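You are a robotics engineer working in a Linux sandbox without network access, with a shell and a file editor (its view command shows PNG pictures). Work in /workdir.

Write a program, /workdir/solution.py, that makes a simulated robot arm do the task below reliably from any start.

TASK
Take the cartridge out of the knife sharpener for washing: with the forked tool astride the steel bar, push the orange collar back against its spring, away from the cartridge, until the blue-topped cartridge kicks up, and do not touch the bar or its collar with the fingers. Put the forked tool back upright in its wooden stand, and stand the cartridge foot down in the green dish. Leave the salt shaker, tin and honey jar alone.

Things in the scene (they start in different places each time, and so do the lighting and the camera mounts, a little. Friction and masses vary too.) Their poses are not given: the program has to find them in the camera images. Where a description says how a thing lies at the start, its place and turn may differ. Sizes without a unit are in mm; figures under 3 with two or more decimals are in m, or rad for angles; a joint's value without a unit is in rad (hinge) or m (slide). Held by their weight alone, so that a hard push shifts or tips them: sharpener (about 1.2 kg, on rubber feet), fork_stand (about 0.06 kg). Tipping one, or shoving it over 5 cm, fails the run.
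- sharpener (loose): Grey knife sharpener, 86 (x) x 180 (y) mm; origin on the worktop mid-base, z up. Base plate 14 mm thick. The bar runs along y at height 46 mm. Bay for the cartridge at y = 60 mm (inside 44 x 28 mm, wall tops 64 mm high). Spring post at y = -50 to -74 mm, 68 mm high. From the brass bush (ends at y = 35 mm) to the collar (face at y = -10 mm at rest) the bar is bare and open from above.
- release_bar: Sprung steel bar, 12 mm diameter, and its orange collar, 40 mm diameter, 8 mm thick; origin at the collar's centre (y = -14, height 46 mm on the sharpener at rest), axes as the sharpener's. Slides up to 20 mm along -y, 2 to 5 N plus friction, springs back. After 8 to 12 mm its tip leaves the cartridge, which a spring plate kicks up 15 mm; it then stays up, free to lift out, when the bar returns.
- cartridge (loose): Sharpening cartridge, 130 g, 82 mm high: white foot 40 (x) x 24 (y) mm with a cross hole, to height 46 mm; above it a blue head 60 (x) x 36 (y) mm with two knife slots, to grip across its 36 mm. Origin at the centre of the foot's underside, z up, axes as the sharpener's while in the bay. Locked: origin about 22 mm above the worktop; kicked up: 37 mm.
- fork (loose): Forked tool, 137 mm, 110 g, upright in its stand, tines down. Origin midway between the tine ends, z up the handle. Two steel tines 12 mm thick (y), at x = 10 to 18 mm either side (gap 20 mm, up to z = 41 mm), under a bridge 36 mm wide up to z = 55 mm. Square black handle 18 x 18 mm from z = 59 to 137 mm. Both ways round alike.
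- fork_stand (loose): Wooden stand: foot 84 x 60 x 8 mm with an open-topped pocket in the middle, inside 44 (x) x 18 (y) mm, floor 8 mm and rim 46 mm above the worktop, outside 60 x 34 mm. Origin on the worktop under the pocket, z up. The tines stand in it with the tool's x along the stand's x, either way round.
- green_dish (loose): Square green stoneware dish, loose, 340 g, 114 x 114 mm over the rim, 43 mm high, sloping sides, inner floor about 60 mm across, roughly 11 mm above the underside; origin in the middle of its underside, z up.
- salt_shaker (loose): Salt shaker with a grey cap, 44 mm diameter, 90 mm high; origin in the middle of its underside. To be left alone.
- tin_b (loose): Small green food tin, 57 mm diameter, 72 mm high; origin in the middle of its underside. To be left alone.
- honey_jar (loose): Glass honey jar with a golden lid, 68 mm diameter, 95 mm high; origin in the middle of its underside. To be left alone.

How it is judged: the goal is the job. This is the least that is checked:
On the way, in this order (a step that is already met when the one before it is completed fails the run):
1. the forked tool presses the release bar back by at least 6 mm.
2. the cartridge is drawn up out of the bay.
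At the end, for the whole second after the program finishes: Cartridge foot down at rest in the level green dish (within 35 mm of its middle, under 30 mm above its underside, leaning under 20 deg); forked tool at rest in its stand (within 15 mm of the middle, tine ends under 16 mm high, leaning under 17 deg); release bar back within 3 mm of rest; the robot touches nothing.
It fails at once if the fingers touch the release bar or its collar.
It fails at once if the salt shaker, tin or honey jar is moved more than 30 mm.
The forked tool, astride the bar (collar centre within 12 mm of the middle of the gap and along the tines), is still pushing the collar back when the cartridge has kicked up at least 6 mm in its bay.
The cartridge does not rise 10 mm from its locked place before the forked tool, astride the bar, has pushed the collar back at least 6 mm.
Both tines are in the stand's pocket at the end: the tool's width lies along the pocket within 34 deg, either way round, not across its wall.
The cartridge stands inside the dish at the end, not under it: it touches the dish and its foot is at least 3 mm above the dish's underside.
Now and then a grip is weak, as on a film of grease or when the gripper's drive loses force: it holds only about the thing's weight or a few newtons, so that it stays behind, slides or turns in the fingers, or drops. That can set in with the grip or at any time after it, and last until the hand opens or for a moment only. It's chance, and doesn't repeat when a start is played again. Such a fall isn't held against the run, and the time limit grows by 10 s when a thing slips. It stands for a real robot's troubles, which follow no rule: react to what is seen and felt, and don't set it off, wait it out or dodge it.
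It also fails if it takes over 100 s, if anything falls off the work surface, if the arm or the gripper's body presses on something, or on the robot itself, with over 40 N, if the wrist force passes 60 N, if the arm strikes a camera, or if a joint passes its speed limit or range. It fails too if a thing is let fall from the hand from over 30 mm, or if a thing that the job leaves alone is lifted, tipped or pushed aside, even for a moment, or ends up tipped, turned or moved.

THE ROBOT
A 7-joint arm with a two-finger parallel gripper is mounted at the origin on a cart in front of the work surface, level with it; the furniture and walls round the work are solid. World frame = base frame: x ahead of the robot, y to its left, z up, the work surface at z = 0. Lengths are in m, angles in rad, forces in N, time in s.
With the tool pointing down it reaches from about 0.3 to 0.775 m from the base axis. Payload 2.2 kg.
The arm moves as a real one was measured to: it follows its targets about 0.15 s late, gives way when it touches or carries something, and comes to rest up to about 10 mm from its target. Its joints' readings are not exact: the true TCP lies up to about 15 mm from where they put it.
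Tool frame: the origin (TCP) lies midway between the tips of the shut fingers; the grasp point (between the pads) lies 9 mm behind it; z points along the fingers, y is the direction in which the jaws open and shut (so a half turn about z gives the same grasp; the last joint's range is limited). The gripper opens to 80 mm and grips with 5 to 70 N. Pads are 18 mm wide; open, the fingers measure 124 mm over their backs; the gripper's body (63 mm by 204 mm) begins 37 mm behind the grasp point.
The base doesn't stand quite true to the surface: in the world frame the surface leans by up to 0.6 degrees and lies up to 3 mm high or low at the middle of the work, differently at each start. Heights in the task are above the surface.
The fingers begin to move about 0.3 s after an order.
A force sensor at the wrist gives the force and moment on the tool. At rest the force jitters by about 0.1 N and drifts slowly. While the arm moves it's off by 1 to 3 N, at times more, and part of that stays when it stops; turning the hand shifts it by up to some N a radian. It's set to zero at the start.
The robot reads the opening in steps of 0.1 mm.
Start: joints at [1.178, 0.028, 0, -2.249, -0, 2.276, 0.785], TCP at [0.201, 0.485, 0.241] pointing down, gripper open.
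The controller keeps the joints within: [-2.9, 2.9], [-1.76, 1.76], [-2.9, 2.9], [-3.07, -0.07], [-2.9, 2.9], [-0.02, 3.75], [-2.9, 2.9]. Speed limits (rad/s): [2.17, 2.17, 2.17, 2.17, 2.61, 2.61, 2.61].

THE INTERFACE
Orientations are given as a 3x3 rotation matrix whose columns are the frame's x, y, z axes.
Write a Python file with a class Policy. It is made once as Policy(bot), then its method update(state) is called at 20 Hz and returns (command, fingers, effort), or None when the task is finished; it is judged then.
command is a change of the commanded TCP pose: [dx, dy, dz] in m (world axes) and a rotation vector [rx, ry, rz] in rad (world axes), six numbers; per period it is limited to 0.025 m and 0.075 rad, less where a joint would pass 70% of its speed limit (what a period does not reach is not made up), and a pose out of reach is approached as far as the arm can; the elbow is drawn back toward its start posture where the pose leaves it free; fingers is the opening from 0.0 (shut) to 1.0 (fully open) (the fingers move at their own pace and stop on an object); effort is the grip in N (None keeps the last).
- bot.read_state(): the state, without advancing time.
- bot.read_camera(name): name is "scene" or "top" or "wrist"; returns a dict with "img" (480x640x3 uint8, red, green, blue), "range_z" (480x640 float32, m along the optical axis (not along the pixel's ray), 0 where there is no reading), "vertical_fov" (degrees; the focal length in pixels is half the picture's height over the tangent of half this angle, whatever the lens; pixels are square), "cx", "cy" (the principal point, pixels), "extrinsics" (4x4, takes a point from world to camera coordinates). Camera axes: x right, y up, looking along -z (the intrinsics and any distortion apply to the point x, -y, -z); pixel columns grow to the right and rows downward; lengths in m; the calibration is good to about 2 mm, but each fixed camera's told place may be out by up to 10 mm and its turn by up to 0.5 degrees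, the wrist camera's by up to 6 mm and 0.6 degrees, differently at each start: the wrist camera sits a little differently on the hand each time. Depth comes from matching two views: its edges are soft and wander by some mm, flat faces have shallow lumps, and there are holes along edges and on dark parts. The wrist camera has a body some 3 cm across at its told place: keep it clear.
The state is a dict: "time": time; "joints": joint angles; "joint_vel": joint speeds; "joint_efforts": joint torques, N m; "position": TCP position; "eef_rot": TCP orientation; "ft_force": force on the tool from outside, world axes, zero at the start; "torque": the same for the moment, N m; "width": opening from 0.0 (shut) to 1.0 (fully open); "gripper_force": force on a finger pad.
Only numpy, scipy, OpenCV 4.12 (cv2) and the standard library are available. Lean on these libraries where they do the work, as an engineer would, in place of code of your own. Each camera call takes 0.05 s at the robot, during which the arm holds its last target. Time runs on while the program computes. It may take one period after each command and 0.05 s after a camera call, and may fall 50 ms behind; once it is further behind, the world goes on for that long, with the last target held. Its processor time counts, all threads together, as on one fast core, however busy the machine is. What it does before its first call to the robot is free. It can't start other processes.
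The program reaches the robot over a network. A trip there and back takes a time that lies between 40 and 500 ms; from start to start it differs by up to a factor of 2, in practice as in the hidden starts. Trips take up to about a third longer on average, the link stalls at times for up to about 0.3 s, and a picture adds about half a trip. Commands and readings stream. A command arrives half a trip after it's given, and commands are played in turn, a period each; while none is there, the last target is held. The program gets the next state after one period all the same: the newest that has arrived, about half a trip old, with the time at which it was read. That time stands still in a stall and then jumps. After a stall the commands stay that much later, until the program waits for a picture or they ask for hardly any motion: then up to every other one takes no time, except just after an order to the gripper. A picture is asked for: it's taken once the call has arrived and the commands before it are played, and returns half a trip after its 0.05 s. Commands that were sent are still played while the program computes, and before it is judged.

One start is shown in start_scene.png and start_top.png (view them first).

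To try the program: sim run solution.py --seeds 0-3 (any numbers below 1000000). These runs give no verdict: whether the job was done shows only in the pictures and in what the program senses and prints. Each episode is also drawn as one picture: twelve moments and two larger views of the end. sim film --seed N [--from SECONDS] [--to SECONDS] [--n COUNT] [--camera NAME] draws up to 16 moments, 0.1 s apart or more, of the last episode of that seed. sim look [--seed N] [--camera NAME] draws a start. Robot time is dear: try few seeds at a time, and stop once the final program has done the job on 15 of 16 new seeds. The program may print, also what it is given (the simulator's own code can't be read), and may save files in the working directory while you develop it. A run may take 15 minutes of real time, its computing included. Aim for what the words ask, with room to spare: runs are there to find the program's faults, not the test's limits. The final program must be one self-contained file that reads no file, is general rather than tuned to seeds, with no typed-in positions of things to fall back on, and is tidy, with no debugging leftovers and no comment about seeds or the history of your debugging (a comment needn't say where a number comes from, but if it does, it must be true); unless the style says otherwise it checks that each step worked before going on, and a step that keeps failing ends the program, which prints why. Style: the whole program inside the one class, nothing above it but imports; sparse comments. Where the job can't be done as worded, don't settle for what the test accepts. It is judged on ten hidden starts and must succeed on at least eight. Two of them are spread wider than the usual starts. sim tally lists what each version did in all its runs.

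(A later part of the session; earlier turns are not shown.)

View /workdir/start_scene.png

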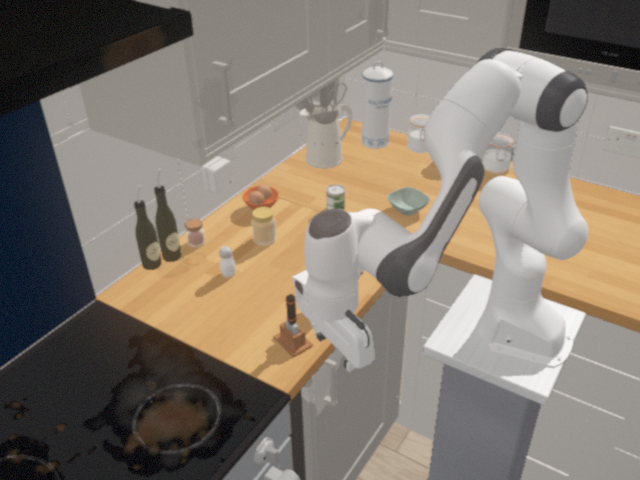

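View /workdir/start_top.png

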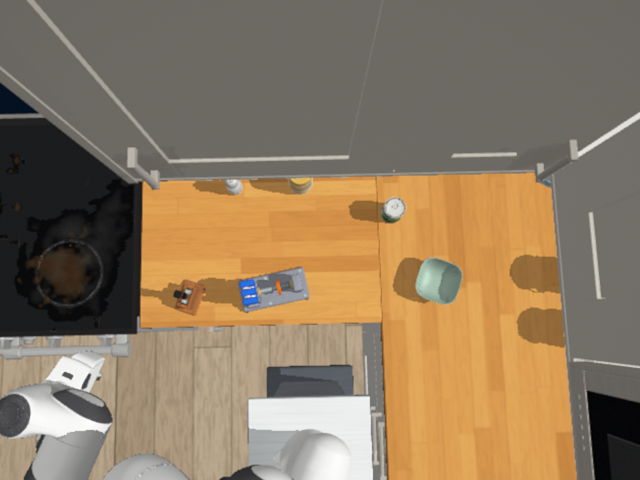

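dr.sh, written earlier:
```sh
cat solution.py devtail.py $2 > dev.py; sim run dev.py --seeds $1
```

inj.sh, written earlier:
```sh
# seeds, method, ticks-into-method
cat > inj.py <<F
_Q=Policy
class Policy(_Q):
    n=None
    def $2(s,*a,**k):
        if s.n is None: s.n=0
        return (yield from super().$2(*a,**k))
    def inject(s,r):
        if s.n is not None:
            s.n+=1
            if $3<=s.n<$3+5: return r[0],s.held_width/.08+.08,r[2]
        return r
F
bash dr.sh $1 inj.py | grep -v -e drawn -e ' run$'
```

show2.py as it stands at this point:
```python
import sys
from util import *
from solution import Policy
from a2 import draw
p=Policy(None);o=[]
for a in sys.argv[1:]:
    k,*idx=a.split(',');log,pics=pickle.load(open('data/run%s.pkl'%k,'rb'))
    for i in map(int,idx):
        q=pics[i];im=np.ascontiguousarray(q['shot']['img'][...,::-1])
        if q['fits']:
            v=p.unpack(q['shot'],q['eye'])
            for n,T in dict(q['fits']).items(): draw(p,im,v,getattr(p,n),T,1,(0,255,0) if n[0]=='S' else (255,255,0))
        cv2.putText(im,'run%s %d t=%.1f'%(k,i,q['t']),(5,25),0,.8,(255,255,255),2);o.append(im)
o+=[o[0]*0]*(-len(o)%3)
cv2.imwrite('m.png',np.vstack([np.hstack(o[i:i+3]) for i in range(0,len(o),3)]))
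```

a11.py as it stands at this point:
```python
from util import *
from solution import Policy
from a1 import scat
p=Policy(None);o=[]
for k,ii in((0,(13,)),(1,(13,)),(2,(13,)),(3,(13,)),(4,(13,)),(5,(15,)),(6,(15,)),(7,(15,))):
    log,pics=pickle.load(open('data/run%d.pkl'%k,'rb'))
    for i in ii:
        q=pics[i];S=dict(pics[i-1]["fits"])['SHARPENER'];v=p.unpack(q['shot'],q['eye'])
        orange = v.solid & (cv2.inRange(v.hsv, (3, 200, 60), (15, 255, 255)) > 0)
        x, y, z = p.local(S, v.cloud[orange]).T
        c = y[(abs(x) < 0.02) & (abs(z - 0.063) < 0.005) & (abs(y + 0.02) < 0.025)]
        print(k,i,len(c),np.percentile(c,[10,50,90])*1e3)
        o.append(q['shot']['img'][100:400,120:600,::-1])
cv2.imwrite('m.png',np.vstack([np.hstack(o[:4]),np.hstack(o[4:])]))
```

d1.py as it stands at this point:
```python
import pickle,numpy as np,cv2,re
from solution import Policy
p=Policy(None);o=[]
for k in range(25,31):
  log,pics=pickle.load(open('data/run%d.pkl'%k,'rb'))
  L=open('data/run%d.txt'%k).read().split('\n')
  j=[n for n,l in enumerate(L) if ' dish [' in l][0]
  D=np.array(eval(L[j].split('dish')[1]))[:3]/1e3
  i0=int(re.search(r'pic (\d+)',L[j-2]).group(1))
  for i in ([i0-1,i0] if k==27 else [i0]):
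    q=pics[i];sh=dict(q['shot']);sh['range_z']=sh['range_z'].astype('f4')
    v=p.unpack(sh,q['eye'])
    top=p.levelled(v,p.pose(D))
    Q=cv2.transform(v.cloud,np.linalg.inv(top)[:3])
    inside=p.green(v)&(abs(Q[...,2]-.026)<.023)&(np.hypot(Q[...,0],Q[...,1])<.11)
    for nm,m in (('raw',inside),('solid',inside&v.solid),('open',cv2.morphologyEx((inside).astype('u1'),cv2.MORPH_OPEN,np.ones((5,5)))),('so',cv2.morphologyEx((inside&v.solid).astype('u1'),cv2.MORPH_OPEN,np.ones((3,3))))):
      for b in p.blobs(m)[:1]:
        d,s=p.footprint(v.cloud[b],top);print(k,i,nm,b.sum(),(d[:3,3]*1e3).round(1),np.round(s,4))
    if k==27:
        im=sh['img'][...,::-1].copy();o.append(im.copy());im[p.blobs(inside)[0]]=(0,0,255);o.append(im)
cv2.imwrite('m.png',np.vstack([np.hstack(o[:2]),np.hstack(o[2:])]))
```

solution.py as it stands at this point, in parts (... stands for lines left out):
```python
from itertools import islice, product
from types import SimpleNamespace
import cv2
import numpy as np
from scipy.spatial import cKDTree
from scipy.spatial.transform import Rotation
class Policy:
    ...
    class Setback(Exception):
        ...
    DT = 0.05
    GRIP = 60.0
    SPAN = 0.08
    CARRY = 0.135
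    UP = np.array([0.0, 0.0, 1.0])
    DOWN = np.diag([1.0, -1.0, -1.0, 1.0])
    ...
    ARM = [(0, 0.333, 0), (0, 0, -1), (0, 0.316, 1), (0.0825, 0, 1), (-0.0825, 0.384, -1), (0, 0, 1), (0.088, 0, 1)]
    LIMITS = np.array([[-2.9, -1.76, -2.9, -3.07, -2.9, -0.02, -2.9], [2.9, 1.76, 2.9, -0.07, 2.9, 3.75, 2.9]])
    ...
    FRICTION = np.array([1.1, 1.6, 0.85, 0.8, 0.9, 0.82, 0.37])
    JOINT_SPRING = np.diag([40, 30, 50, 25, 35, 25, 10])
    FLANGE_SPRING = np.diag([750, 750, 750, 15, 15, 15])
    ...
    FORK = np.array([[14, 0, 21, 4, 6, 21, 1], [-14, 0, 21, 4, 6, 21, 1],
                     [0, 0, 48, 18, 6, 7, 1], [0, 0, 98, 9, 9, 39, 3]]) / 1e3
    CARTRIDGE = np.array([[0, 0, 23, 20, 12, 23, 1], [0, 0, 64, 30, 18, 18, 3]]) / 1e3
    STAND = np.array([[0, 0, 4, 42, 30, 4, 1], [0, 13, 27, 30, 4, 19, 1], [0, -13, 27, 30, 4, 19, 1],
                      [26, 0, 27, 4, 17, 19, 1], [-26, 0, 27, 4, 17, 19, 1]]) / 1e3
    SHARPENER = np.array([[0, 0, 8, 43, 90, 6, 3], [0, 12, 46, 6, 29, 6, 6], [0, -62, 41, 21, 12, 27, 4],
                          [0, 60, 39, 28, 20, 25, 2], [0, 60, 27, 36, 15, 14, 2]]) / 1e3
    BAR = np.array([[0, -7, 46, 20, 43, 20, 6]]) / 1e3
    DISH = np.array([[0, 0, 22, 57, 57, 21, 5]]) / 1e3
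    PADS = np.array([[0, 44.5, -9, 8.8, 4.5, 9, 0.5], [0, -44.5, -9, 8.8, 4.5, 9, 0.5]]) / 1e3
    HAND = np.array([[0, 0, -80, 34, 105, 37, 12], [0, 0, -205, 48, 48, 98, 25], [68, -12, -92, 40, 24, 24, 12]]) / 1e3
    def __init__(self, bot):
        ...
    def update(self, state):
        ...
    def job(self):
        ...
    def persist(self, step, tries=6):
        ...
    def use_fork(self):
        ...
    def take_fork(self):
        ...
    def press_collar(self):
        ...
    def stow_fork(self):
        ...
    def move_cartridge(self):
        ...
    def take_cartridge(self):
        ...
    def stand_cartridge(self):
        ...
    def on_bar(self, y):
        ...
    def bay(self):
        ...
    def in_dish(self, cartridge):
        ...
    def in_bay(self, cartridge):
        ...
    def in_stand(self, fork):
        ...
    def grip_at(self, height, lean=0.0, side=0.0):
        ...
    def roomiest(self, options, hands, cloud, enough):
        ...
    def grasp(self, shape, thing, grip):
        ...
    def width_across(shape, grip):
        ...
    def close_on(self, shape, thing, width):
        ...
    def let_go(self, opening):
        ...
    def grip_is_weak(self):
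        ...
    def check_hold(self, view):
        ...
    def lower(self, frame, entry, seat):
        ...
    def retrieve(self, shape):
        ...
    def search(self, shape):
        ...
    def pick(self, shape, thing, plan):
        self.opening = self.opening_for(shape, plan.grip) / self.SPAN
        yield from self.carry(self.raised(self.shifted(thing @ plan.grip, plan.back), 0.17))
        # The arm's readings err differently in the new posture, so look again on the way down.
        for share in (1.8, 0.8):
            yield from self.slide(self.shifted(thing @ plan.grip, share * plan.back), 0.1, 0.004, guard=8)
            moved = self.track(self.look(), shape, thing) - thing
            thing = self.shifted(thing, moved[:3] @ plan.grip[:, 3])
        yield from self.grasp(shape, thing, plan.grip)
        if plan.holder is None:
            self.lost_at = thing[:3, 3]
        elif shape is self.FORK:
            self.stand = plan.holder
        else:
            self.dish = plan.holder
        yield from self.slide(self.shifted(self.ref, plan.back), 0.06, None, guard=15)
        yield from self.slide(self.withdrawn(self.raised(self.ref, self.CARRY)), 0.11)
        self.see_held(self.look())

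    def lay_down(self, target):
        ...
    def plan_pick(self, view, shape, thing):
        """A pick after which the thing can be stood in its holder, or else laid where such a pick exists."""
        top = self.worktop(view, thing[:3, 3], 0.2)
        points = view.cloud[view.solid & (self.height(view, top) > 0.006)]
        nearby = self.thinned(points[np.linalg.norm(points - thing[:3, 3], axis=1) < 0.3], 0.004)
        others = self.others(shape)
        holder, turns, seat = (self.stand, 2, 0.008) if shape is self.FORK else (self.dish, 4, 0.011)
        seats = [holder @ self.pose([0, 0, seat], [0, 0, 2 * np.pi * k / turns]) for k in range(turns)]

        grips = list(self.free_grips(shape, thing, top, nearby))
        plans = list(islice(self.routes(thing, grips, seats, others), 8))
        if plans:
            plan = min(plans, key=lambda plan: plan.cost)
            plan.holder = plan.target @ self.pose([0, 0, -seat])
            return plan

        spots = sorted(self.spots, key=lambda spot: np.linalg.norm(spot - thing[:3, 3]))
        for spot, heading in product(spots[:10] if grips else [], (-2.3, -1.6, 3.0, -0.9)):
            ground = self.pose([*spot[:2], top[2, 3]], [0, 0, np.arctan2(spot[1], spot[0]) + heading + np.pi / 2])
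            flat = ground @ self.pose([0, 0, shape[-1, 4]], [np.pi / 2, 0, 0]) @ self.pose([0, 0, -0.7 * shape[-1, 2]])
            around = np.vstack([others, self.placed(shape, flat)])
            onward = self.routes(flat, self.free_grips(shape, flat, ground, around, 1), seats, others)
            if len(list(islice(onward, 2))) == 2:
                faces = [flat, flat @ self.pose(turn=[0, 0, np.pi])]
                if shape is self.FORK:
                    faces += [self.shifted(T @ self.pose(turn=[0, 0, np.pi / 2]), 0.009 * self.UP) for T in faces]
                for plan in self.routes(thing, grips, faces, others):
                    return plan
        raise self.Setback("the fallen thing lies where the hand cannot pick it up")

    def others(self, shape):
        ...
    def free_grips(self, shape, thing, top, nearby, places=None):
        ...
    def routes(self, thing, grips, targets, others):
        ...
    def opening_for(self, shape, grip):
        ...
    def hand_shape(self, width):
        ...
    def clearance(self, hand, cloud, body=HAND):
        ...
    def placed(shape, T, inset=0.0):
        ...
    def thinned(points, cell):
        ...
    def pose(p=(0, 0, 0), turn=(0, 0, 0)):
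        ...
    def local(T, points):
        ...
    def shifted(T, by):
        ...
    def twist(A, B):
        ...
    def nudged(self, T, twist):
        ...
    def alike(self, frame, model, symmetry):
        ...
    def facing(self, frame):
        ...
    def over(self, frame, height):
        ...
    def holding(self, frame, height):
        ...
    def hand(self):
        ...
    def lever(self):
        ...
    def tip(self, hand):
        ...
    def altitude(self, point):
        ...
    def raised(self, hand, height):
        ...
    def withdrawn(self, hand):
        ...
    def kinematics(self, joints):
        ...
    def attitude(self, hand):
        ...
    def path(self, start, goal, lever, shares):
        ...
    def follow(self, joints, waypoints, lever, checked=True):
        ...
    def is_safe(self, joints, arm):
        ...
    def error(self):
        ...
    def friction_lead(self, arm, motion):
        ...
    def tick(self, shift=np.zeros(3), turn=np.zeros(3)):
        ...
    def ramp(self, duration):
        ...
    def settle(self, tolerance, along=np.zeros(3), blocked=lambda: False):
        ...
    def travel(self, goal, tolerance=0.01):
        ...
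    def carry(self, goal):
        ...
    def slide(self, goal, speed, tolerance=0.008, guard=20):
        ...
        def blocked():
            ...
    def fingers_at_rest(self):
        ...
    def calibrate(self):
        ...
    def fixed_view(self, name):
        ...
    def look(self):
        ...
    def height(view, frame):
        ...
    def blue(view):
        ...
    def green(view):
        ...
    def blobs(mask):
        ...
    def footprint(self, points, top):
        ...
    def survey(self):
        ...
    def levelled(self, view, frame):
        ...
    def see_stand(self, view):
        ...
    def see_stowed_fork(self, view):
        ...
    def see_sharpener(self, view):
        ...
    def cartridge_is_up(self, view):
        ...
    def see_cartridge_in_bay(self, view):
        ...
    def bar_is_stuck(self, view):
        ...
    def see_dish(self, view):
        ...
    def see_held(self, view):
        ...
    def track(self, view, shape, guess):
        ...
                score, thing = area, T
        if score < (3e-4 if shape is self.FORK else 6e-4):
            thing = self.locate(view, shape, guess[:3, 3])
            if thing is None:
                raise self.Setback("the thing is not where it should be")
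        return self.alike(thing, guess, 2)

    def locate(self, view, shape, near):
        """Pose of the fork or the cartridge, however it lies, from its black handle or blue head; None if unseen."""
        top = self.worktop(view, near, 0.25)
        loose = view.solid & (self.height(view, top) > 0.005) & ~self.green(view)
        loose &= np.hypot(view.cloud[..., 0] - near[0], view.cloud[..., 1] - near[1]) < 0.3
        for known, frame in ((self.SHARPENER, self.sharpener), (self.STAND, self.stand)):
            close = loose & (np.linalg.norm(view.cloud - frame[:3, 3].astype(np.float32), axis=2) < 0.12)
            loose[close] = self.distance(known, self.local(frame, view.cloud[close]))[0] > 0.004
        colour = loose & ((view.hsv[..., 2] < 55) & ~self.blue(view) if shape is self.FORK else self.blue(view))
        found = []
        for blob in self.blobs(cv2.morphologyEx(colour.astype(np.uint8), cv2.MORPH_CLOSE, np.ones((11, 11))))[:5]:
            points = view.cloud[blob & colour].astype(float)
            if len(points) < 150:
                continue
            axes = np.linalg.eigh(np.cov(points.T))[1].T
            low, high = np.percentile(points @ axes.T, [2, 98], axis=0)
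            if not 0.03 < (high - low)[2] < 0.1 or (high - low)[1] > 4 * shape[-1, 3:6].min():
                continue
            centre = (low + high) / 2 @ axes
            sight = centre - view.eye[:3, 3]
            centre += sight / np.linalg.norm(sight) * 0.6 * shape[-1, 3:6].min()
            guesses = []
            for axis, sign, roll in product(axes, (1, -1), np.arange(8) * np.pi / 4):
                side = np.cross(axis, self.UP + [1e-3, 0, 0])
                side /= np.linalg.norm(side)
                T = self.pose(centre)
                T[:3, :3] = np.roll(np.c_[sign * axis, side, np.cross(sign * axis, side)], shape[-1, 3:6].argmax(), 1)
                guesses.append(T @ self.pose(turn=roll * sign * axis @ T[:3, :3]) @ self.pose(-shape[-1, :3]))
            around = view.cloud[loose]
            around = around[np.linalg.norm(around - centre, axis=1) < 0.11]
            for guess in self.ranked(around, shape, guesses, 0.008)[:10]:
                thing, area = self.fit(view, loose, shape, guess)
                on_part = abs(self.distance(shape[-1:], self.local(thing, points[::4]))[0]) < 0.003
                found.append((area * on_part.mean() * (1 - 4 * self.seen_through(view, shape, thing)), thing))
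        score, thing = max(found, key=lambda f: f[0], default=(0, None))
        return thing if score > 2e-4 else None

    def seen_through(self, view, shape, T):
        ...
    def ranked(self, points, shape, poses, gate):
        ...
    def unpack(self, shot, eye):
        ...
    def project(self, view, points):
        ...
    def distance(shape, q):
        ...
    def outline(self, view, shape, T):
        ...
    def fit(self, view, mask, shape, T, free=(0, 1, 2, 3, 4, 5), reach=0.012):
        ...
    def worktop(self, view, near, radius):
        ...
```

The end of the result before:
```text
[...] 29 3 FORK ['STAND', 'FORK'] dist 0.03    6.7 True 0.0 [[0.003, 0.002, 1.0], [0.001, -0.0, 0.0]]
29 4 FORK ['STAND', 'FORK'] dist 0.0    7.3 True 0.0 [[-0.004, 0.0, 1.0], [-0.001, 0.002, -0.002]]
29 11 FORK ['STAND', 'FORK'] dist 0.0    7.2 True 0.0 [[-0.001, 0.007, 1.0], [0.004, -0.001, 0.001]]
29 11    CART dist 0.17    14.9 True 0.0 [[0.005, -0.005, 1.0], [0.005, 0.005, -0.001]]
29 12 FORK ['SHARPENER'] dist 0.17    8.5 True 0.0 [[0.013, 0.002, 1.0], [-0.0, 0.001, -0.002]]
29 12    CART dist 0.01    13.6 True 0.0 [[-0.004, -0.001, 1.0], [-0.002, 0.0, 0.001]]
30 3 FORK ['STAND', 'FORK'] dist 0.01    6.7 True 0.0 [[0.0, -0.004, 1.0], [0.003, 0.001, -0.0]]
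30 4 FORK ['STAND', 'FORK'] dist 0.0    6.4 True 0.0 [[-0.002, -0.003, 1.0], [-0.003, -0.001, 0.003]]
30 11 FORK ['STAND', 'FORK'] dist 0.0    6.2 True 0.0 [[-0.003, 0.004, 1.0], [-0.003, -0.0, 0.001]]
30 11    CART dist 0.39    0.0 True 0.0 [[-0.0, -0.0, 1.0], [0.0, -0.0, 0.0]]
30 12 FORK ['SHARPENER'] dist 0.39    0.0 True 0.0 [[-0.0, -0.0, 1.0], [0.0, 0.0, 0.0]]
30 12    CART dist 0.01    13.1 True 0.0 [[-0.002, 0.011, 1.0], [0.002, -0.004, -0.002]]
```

```bash
cd /workdir && python3 - <<'E'
s=open('t15.py').read()
a=s.index("        if shape is self.FORK:\n            mask, seat, seated"); b=s.index("    def locate(")
s=s[:a]+'''        if shape is self.FORK:
            mask, holder, height, seated = self.height(view, self.stand) > 0.05, self.stand, 0.008, self.in_stand
        else:
            mask, holder, height, seated = self.blue(view), self.bay(), 0.037, self.in_bay
        thing, area = self.fit(view, mask, shape, holder @ self.pose([0, 0, height]), range(5))
        return thing if area > 2e-4 and seated(thing) and self.seen_through(view, shape, thing) < 0.1 else None

'''+s[b:]
open('solution.py','w').write(s)
E
diff v14.py solution.py; awk 'length>120' solution.py; cat inj.sh
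```

```text
329c329,331
<             thing = self.locate(view, shape, self.lost_at)
---
>             thing = self.left_behind(view, shape)
>             if thing is None:
>                 thing = self.locate(view, shape, self.lost_at)
912a915,923
> 
>     def left_behind(self, view, shape):
>         """Pose of the fork if it stands in its stand, or of the cartridge if it is in its bay; else None."""
>         if shape is self.FORK:
>             mask, holder, height, seated = self.height(view, self.stand) > 0.05, self.stand, 0.008, self.in_stand
>         else:
>             mask, holder, height, seated = self.blue(view), self.bay(), 0.037, self.in_bay
>         thing, area = self.fit(view, mask, shape, holder @ self.pose([0, 0, height]), range(5))
>         return thing if area > 2e-4 and seated(thing) and self.seen_through(view, shape, thing) < 0.1 else None
# seeds, method, ticks-into-method
cat > inj.py <<F
_Q=Policy
class Policy(_Q):
    n=None
    def $2(s,*a,**k):
        if s.n is None: s.n=0
        return (yield from super().$2(*a,**k))
    def inject(s,r):
        if s.n is not None:
            s.n+=1
            if $3<=s.n<$3+5: return r[0],s.held_width/.08+.08,r[2]
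        return r
F
bash dr.sh $1 inj.py | grep -v -e drawn -e ' run$'
```

```bash
cd /workdir && cat > inj2.py <<'F'
_Q=Policy
class Policy(_Q):
    done=()
    def grasp(s,shape,*a):
        yield from super().grasp(shape,*a)
        if len(shape) not in s.done:
            s.done+=(len(shape),)
            s.opening=s.held_width/.08+.15
            yield from s.fingers_at_rest()
            yield from s.slide(s.shifted(s.ref,0.048*s.UP),0.05)
            s.opening=0
            yield from s.fingers_at_rest()
F
bash dr.sh 209 inj2.py; grep -E "seat|IN_DISH|located" $(ls -t data/run*.txt | head -1)
```

```text
seed 209: ran (73.45 s, 1.63 s of it while the program computed)
  peaks (forces smoothed over 0.04 s; joint_speed as a share of its limit): {'wrist_N': 5.02, 'joint_speed': 0.45}
  printed:
    run 31
    11.0 s: the thing has slipped out of the fingers
    51.1 s: the thing has slipped out of the fingers
    Done at 71.7 s
seed 209 drawn, picture: /workdir/pics/film_49_209.png
1 run
  3.9   pic 3 FORK [473.0, -285.7, 16.5, -1.3, -0.2, 16.7] seat [-0.2, 0.2, 8.1, -0.1, 0.0, 0.0]
  5.2   pic 4 FORK [474.2, -285.1, 17.2, -1.4, -0.4, 17.6] seat [0.2, -0.3, 8.3, -0.2, -0.1, 0.0]
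 14.9   pic 6 FORK [474.7, -286.9, 17.4, -1.7, -0.6, 17.5] seat [0.4, -0.9, 8.2, -0.4, -0.2, -0.0]
 16.3   pic 7 FORK [474.4, -285.8, 17.3, -1.5, -0.4, 17.5] seat [0.2, -0.5, 8.1, -0.1, -0.1, 0.0]
 41.9   pic 14 FORK [474.4, -286.7, 17.4, -1.4, -0.5, 17.5] seat [-0.0, -1.3, 8.2, -0.1, -0.2, 0.0]
 54.1   IN_DISH [-3.3, -294.6, 50.1, -1.1, -1.4, -24.9]
 71.7   IN_DISH [1.1, -1.8, 12.4, 2.1, 0.8, 1.0]
```

```bash
cd /workdir && sim run solution.py --seeds 300-303 | grep -v drawn
```

```text
seed 300: ran (72.79 s, 1.58 s of it while the program computed)
  peaks (forces smoothed over 0.04 s; joint_speed as a share of its limit): {'wrist_N': 7.26, 'joint_speed': 0.32}
  printed:
    9.2 s: the fork has slipped in the fingers
    50.5 s: the thing has slipped out of the fingers
    Done at 71.3 s
seed 301: ran (50.73 s, 2.05 s of it while the program computed)
  peaks (forces smoothed over 0.04 s; joint_speed as a share of its limit): {'wrist_N': 7.31, 'joint_speed': 0.26}
  printed:
    Done at 49.2 s
seed 302: ran (82.66 s, 2.18 s of it while the program computed)
  peaks (forces smoothed over 0.04 s; joint_speed as a share of its limit): {'wrist_N': 35.67, 'joint_speed': 0.45}
  printed:
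    20.7 s: the fork met something on its way over the bar
    Done at 81.2 s
seed 303: ran (48.78 s, 2.1 s of it while the program computed)
  peaks (forces smoothed over 0.04 s; joint_speed as a share of its limit): {'wrist_N': 6.43, 'joint_speed': 0.27}
  printed:
    Done at 47.3 s
4 run
```

```bash
cd /workdir && sim film --seed 302 --from 12 --to 27 --n 16 --camera wrist; sim film --seed 302 --from 12 --to 27 --n 16 --camera scene; ls pics/film*302*; sim tally | tail -1
```

```text
picture: /workdir/pics/part_22_302.png
picture: /workdir/pics/part_23_302.png
pics/film_53_302.png
version 16, solution.py as it stands: 4 runs, on seeds 300-303; peak wrist force 36 N, highest fall 0 mm, largest shift of a thing to be left alone 1 mm
```

View /workdir/pics/part_22_302.png

View /workdir/pics/part_23_302.png

View /workdir/pics/film_53_302.png

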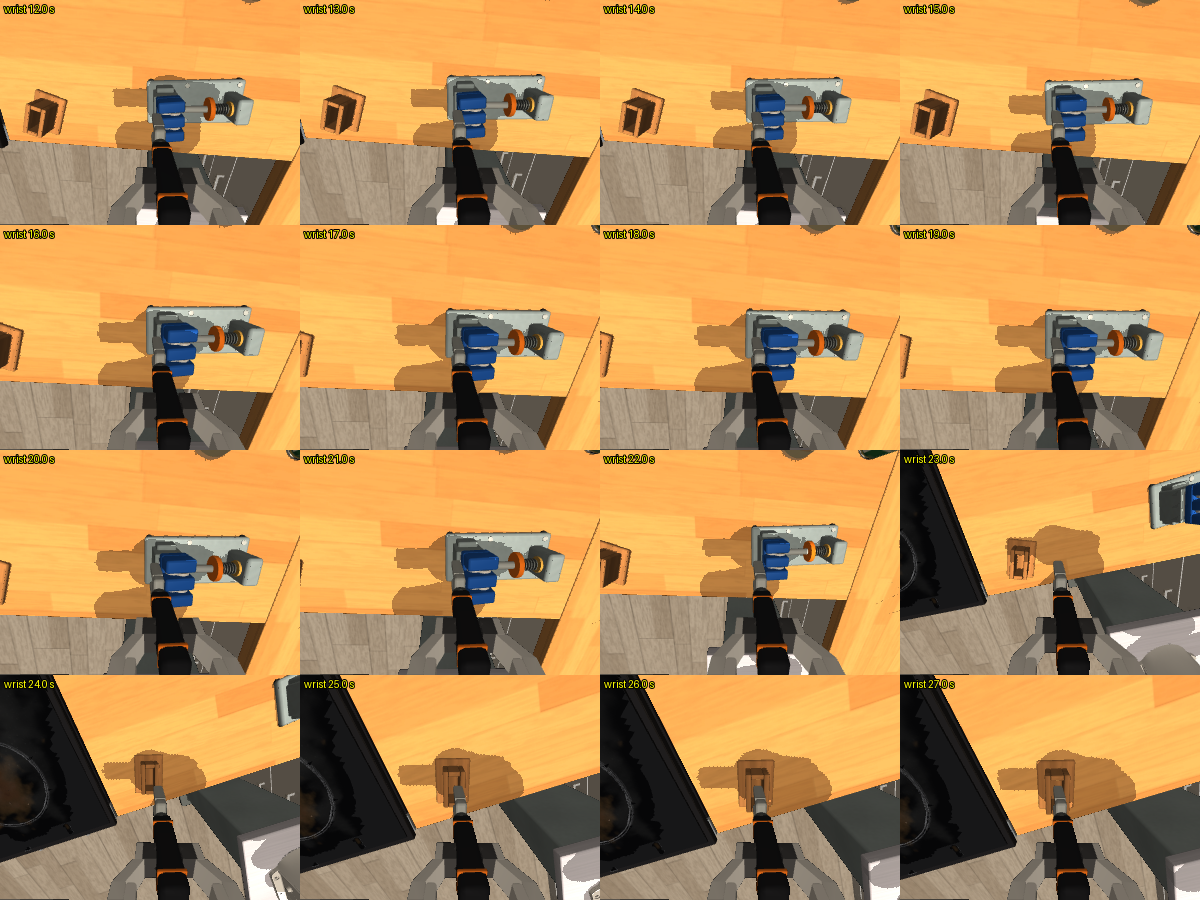

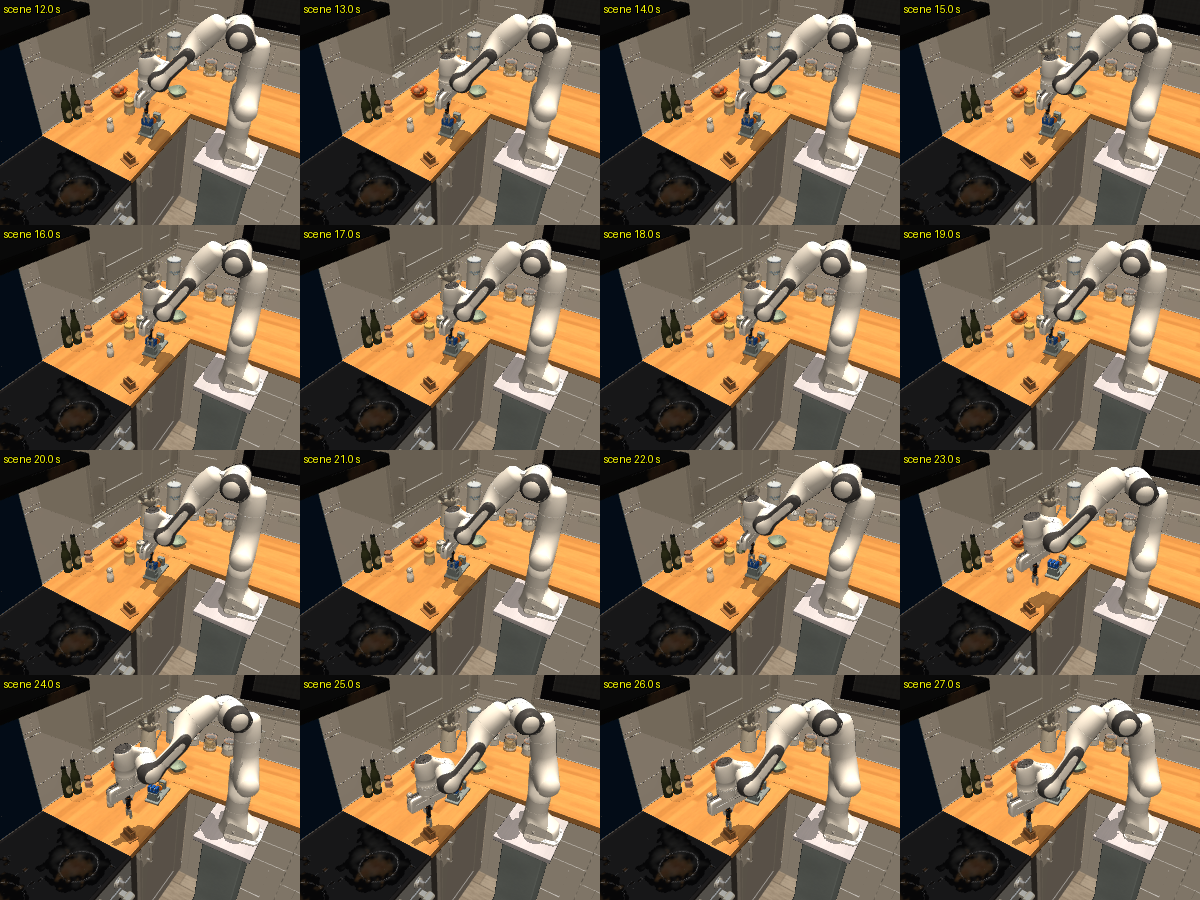

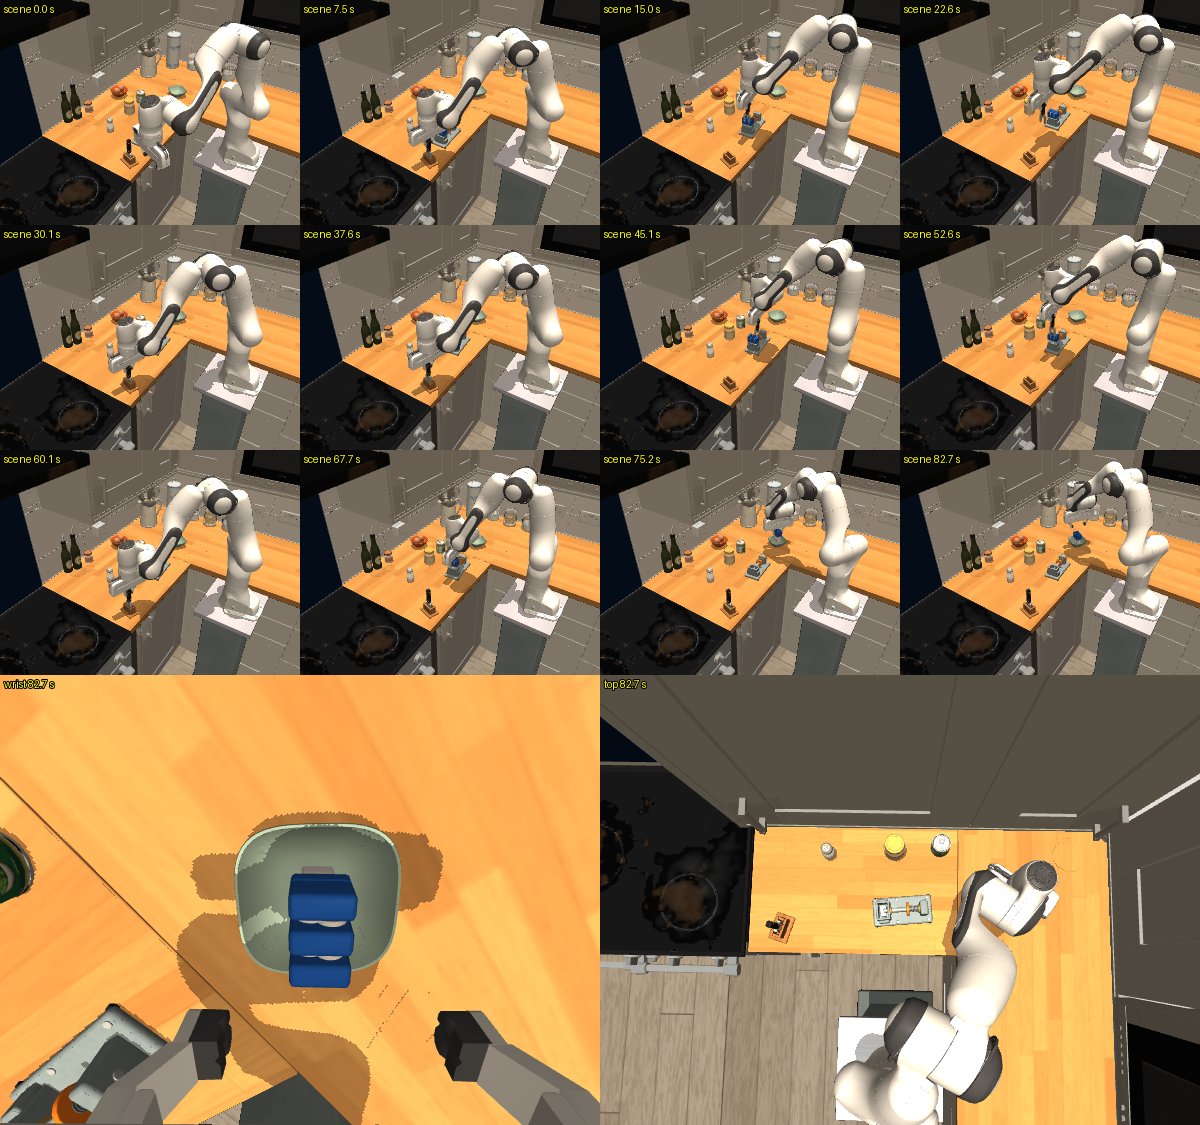

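```bash
cd /workdir && cat > inj3.py <<'F'
_Q=Policy
class Policy(_Q):
    def survey(s):
        super().survey();s.say('survey',_f(s.sharpener),_f(s.stand),_f(s.dish))
    def see_sharpener(s,v):
        super().see_sharpener(v);raise SystemError
F
bash dr.sh 302 inj3.py | tail -3; cat $(ls -t data/run*.txt | head -1); ls -t data/run*.txt | head -1; sed -i "s/v=p.unpack(q\['shot'\],q\['eye'\])/v=p.unpack({**q['shot'],'range_z':q['shot']['range_z'].astype('f4')},q['eye'])/" show2.py; python3 show2.py 32,1,6
```

View /workdir/m.png

```text
    SystemError
seed 302 drawn, picture: /workdir/pics/film_54_302.png
1 run
  0.0 PADS [-5.3, 0.6, -0.2, 0.0, 0.0, 0.0]
  0.0 survey [458.4, 125.8, -12.4, -0.0, -0.6, 0.0] [434.9, 351.2, -12.7, -0.0, -0.6, 0.0] [532.3, -347.6, -11.4, -0.3, -0.6, 55.5]
  2.6 travel 2.6s tip [433. 351. 177.] err [-1.9  1.2  3.5] [ 0.4 -0.1 -0.6] q [ 0.89  0.23 -0.21 -2.18  0.06  2.41  1.42]
  2.6   pic 3 STAND [425.9, 345.1, 6.0, 0.4, -1.7, -16.4]
  2.6   pic 3 FORK [426.0, 345.0, 14.1, 0.4, -1.9, -16.4] seat [0.4, 0.0, 8.2, 0.0, -0.2, 0.0]
  3.8 travel 1.2s tip [421. 345. 170.] err [-0.6  1.2  2. ] [ 0.5 -0.2 -0. ] q [ 0.88  0.2  -0.19 -2.25  0.02  2.46  1.75]
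  3.8   pic 4 STAND [425.4, 346.1, 6.2, 0.4, -1.6, -16.4]
  3.8   pic 4 FORK [425.4, 345.9, 14.3, 0.4, -1.8, -16.4] seat [0.3, -0.0, 8.1, -0.0, -0.2, 0.0]
  5.2 slide 1.4s True tip [422. 346. 127.] err [-0.8 -0.4  2.6] [-0.1  0.2  0.2] F [-0.6 -0.5  0.1]
  5.9 slide 0.6s True tip [422. 346. 115.] err [0.1 0.4 1.9] [ 0.  -0.2  0.2] F [-0.4 -0.4 -0.7]
  8.2 slide 1.4s True tip [424. 346.  69.] err [0.5 0.4 3.4] [-0. -0. -0.] F [-0.7 -0.3 -1.3]
  8.2   pic 5 FORK [421.6, 345.8, 66.6, 0.4, -1.7, -16.2] moved [-1.9, 0.2, -0.0, -0.1, 0.3, 0.3]
  8.2   in_hand [-1.7, 0.2, -98.5, 0.0, 0.1, 0.3] gf 59.9 w 17.5
  8.9 slide 0.8s True tip [422. 346. 113.] err [-3.  -2.8 20.4] [ 0.   0.1 -0. ] F [ 0.4  0.6 -1.1]
 10.5 travel 1.6s tip [457. 138. 113.] err [ 0.4 -4.5  2. ] [-0.4 -0.1  0.8] q [ 0.49 -0.05 -0.19 -2.45 -0.01  2.41  1.11]
 10.5   pic 6 SHARPENER [470.3, 69.8, 6.2, -0.5, -1.7, 6.1]
data/run32.txt
```

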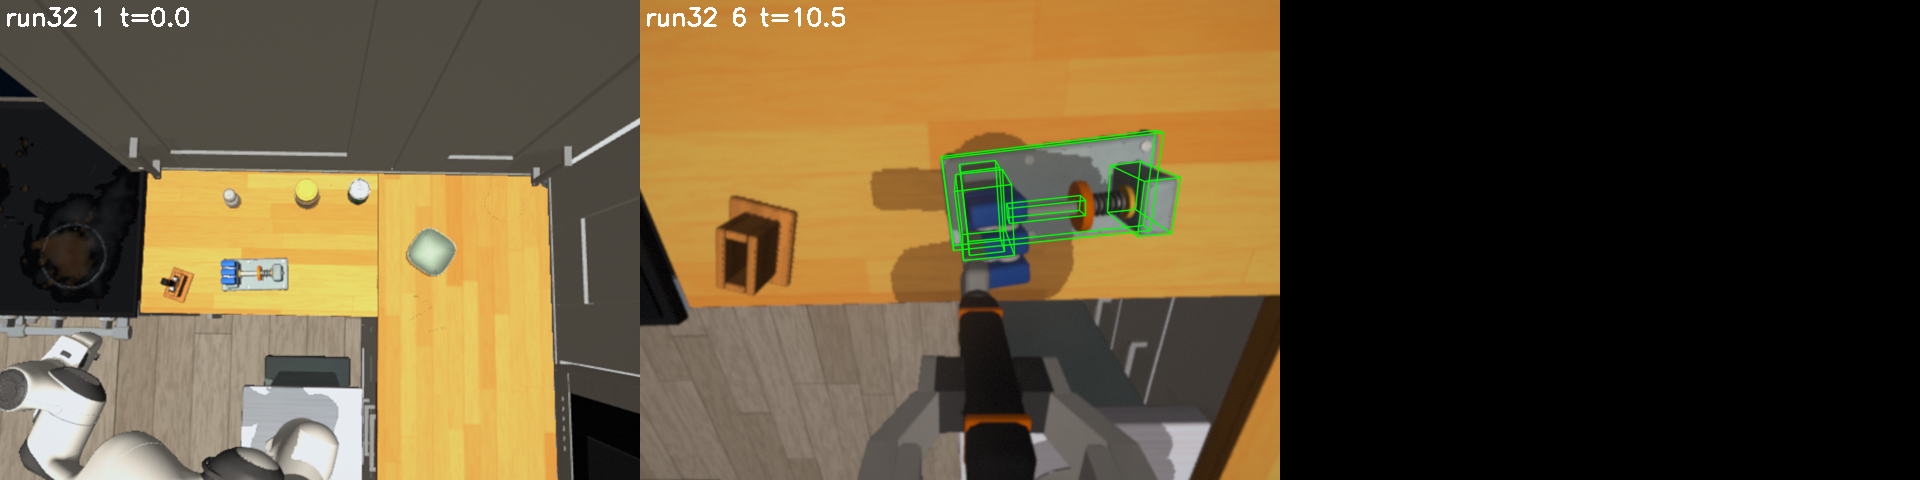

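```bash
cd /workdir && cat > d3.py <<'E'
import pickle,numpy as np,cv2,re
from solution import Policy
np.set_printoptions(suppress=True,linewidth=200)
for k in list(range(10,33)):
  try: log,pics=pickle.load(open('data/run%d.pkl'%k,'rb'))
  except Exception: continue
  class B:
    def read_camera(s,n): return [q['shot'] for q in pics if q['name']==n][0]
  p=Policy(B());p.state=pics[0]['state'];p.survey()
  sc=p.worktop(p.fixed_view('scene'),np.array([.45,0]),.4)[2,3];tp=p.worktop(p.fixed_view('top'),np.array([.45,0]),.4)[2,3]
  first=lambda n:[T for q in pics for m,T in q['fits'] if m==n]
  if not first('SHARPENER') or not first('STAND'): continue
  st,sh=first('STAND')[0],first('SHARPENER')[0]
  d=re.findall(r' dish (\[.*\])',open('data/run%d.txt'%k).read())
  dd=(np.array(eval(d[0]))[:3]-p.dish[:3,3]*1e3).round() if d else None
  # least height of the held tip within 45 mm of the cartridge head and away from the bar
  out=[]
  for l in log:
    if l['held']:
      tip=l['tip']-l['err'][0];q=p.local(sh,tip)
      if abs(q[0])<.048 and .036<q[1]<.084 and l['tip'][2]-sh[2,3]>.1: out.append((l['st']['time'],q[2]))
  out=np.array(out) if out else np.zeros((0,2))
  g=[round(out[m,1].min()*1e3) if m.any() else None for m in (out[:,0]<14,(out[:,0]>14)&(out[:,0]<30))]
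  print(k,'stand',((st-p.stand)[:3,3]*1e3).round(),'sharp',((sh-p.sharpener)[:3,3]*1e3).round(),'dish',dd,'scene-top',round((sc-tp)*1e3),'over head',g)
log,_=pickle.load(open('data/run32.pkl','rb'))
for l in log[-45::2]: print(round(l['st']['time'],2),((l['tip']-l['err'][0])*1e3).round(),l['st']['ft_force'].round(1))
E
python3 d3.py
```

```text
10 stand [10. -7.  6.] sharp [9. 3. 5.] dish [-3.  2.  5.] scene-top -6 over head [114, 136]
11 stand [9. 5. 6.] sharp [12. -1.  7.] dish [4. 0. 7.] scene-top 8 over head [None, None]
15 stand [10. -7. 10.] sharp [14. -9.  9.] dish [ 4. -8.  9.] scene-top 6 over head [None, None]
16 stand [ 4. -3.  1.] sharp [-0. -8.  2.] dish None scene-top 0 over head [None, None]
19 stand [ 9. -6.  2.] sharp [ 19. -14.   2.] dish [  2. -10.   3.] scene-top -17 over head [120, 138]
20 stand [14.  5.  4.] sharp [16.  7.  1.] dish [ 4. 11. -1.] scene-top -19 over head [121, 133]
21 stand [17. -5.  8.] sharp [ 29. -14.  11.] dish [15. -8. 10.] scene-top 3 over head [None, None]
22 stand [ 4. -9. 18.] sharp [  5. -11.  18.] dish [  7. -39.  17.] scene-top 11 over head [None, None]
23 stand [12.  7.  5.] sharp [10.  7.  2.] dish [-3. -7. -1.] scene-top 3 over head [121, 134]
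24 stand [  3. -16.  13.] sharp [  1. -16.  12.] dish [ -6. -15.  12.] scene-top 5 over head [111, 139]
25 stand [ 8. -4. 17.] sharp [ 9. -3. 14.] dish [-3. -2. 14.] scene-top 11 over head [109, 136]
26 stand [  7. -26.  12.] sharp [  7. -25.  13.] dish [  2. -27.  15.] scene-top 11 over head [110, 138]
27 stand [ 9. 14. -1.] sharp [22.  7.  4.] dish [13. 17.  5.] scene-top 8 over head [None, None]
28 stand [ -0. -16.   1.] sharp [  1. -11.   0.] dish [ -7. -12.   2.] scene-top -16 over head [122, 137]
29 stand [22. -8. 12.] sharp [24. -7. 11.] dish [13. -7. 10.] scene-top 9 over head [112, 135]
30 stand [ -1. -13.  14.] sharp [  2. -17.  12.] dish [ -6. -18.  12.] scene-top 10 over head [None, None]
31 stand [ 2. 14. 10.] sharp [20. -0. 12.] dish [ 7. 10. 14.] scene-top 4 over head [None, None]
32 stand [-9. -6. 19.] sharp [ 12. -56.  19.] dish None scene-top 16 over head [105, None]
8.01 [424. 346.  61.] [-0.2 -0.4 -1.4]
8.1 [424. 345.  64.] [-0.2 -0.5 -1.4]
8.44 [422. 346.  67.] [-0.2 -0.3 -1.1]
8.53 [422. 346.  67.] [-0.4 -0.3 -1.6]
8.64 [422. 346.  67.] [-0.6 -0.7 -1.6]
8.74 [423. 347.  71.] [-0.6 -0.7 -2.3]
8.84 [424. 348.  80.] [-0.7  0.2 -2.4]
8.93 [425. 349.  92.] [ 0.4  0.6 -1.1]
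9.04 [425. 349. 106.] [ 0.1 -0.1 -1. ]
9.13 [424. 348. 113.] [-0.5 -0.3 -0.1]
9.24 [423. 345. 114.] [-0.6 -0.2 -0.5]
9.34 [423. 335. 110.] [-1.6  0.  -1.7]
9.44 [427. 322. 107.] [-0.5  0.3 -1.4]
9.53 [431. 306. 107.] [-0.5  1.1 -1.3]
9.64 [436. 283. 107.] [-0.2 -0.3 -0. ]
9.74 [440. 260. 108.] [-0.3 -0.1 -1.3]
9.83 [443. 238. 109.] [-0.2 -0.9 -0.7]
9.94 [447. 213. 109.] [ 0.1  1.6 -1.4]
10.04 [451. 198. 110.] [-1.7  2.1  0.6]
10.14 [453. 182. 111.] [-1.1  4.8 -0.4]
10.24 [455. 166. 111.] [-1.7  5.5 -0.2]
10.34 [456. 152. 111.] [-1.3  4.5 -1.2]
10.44 [457. 144. 111.] [-0.9  4.2 -0.9]
```

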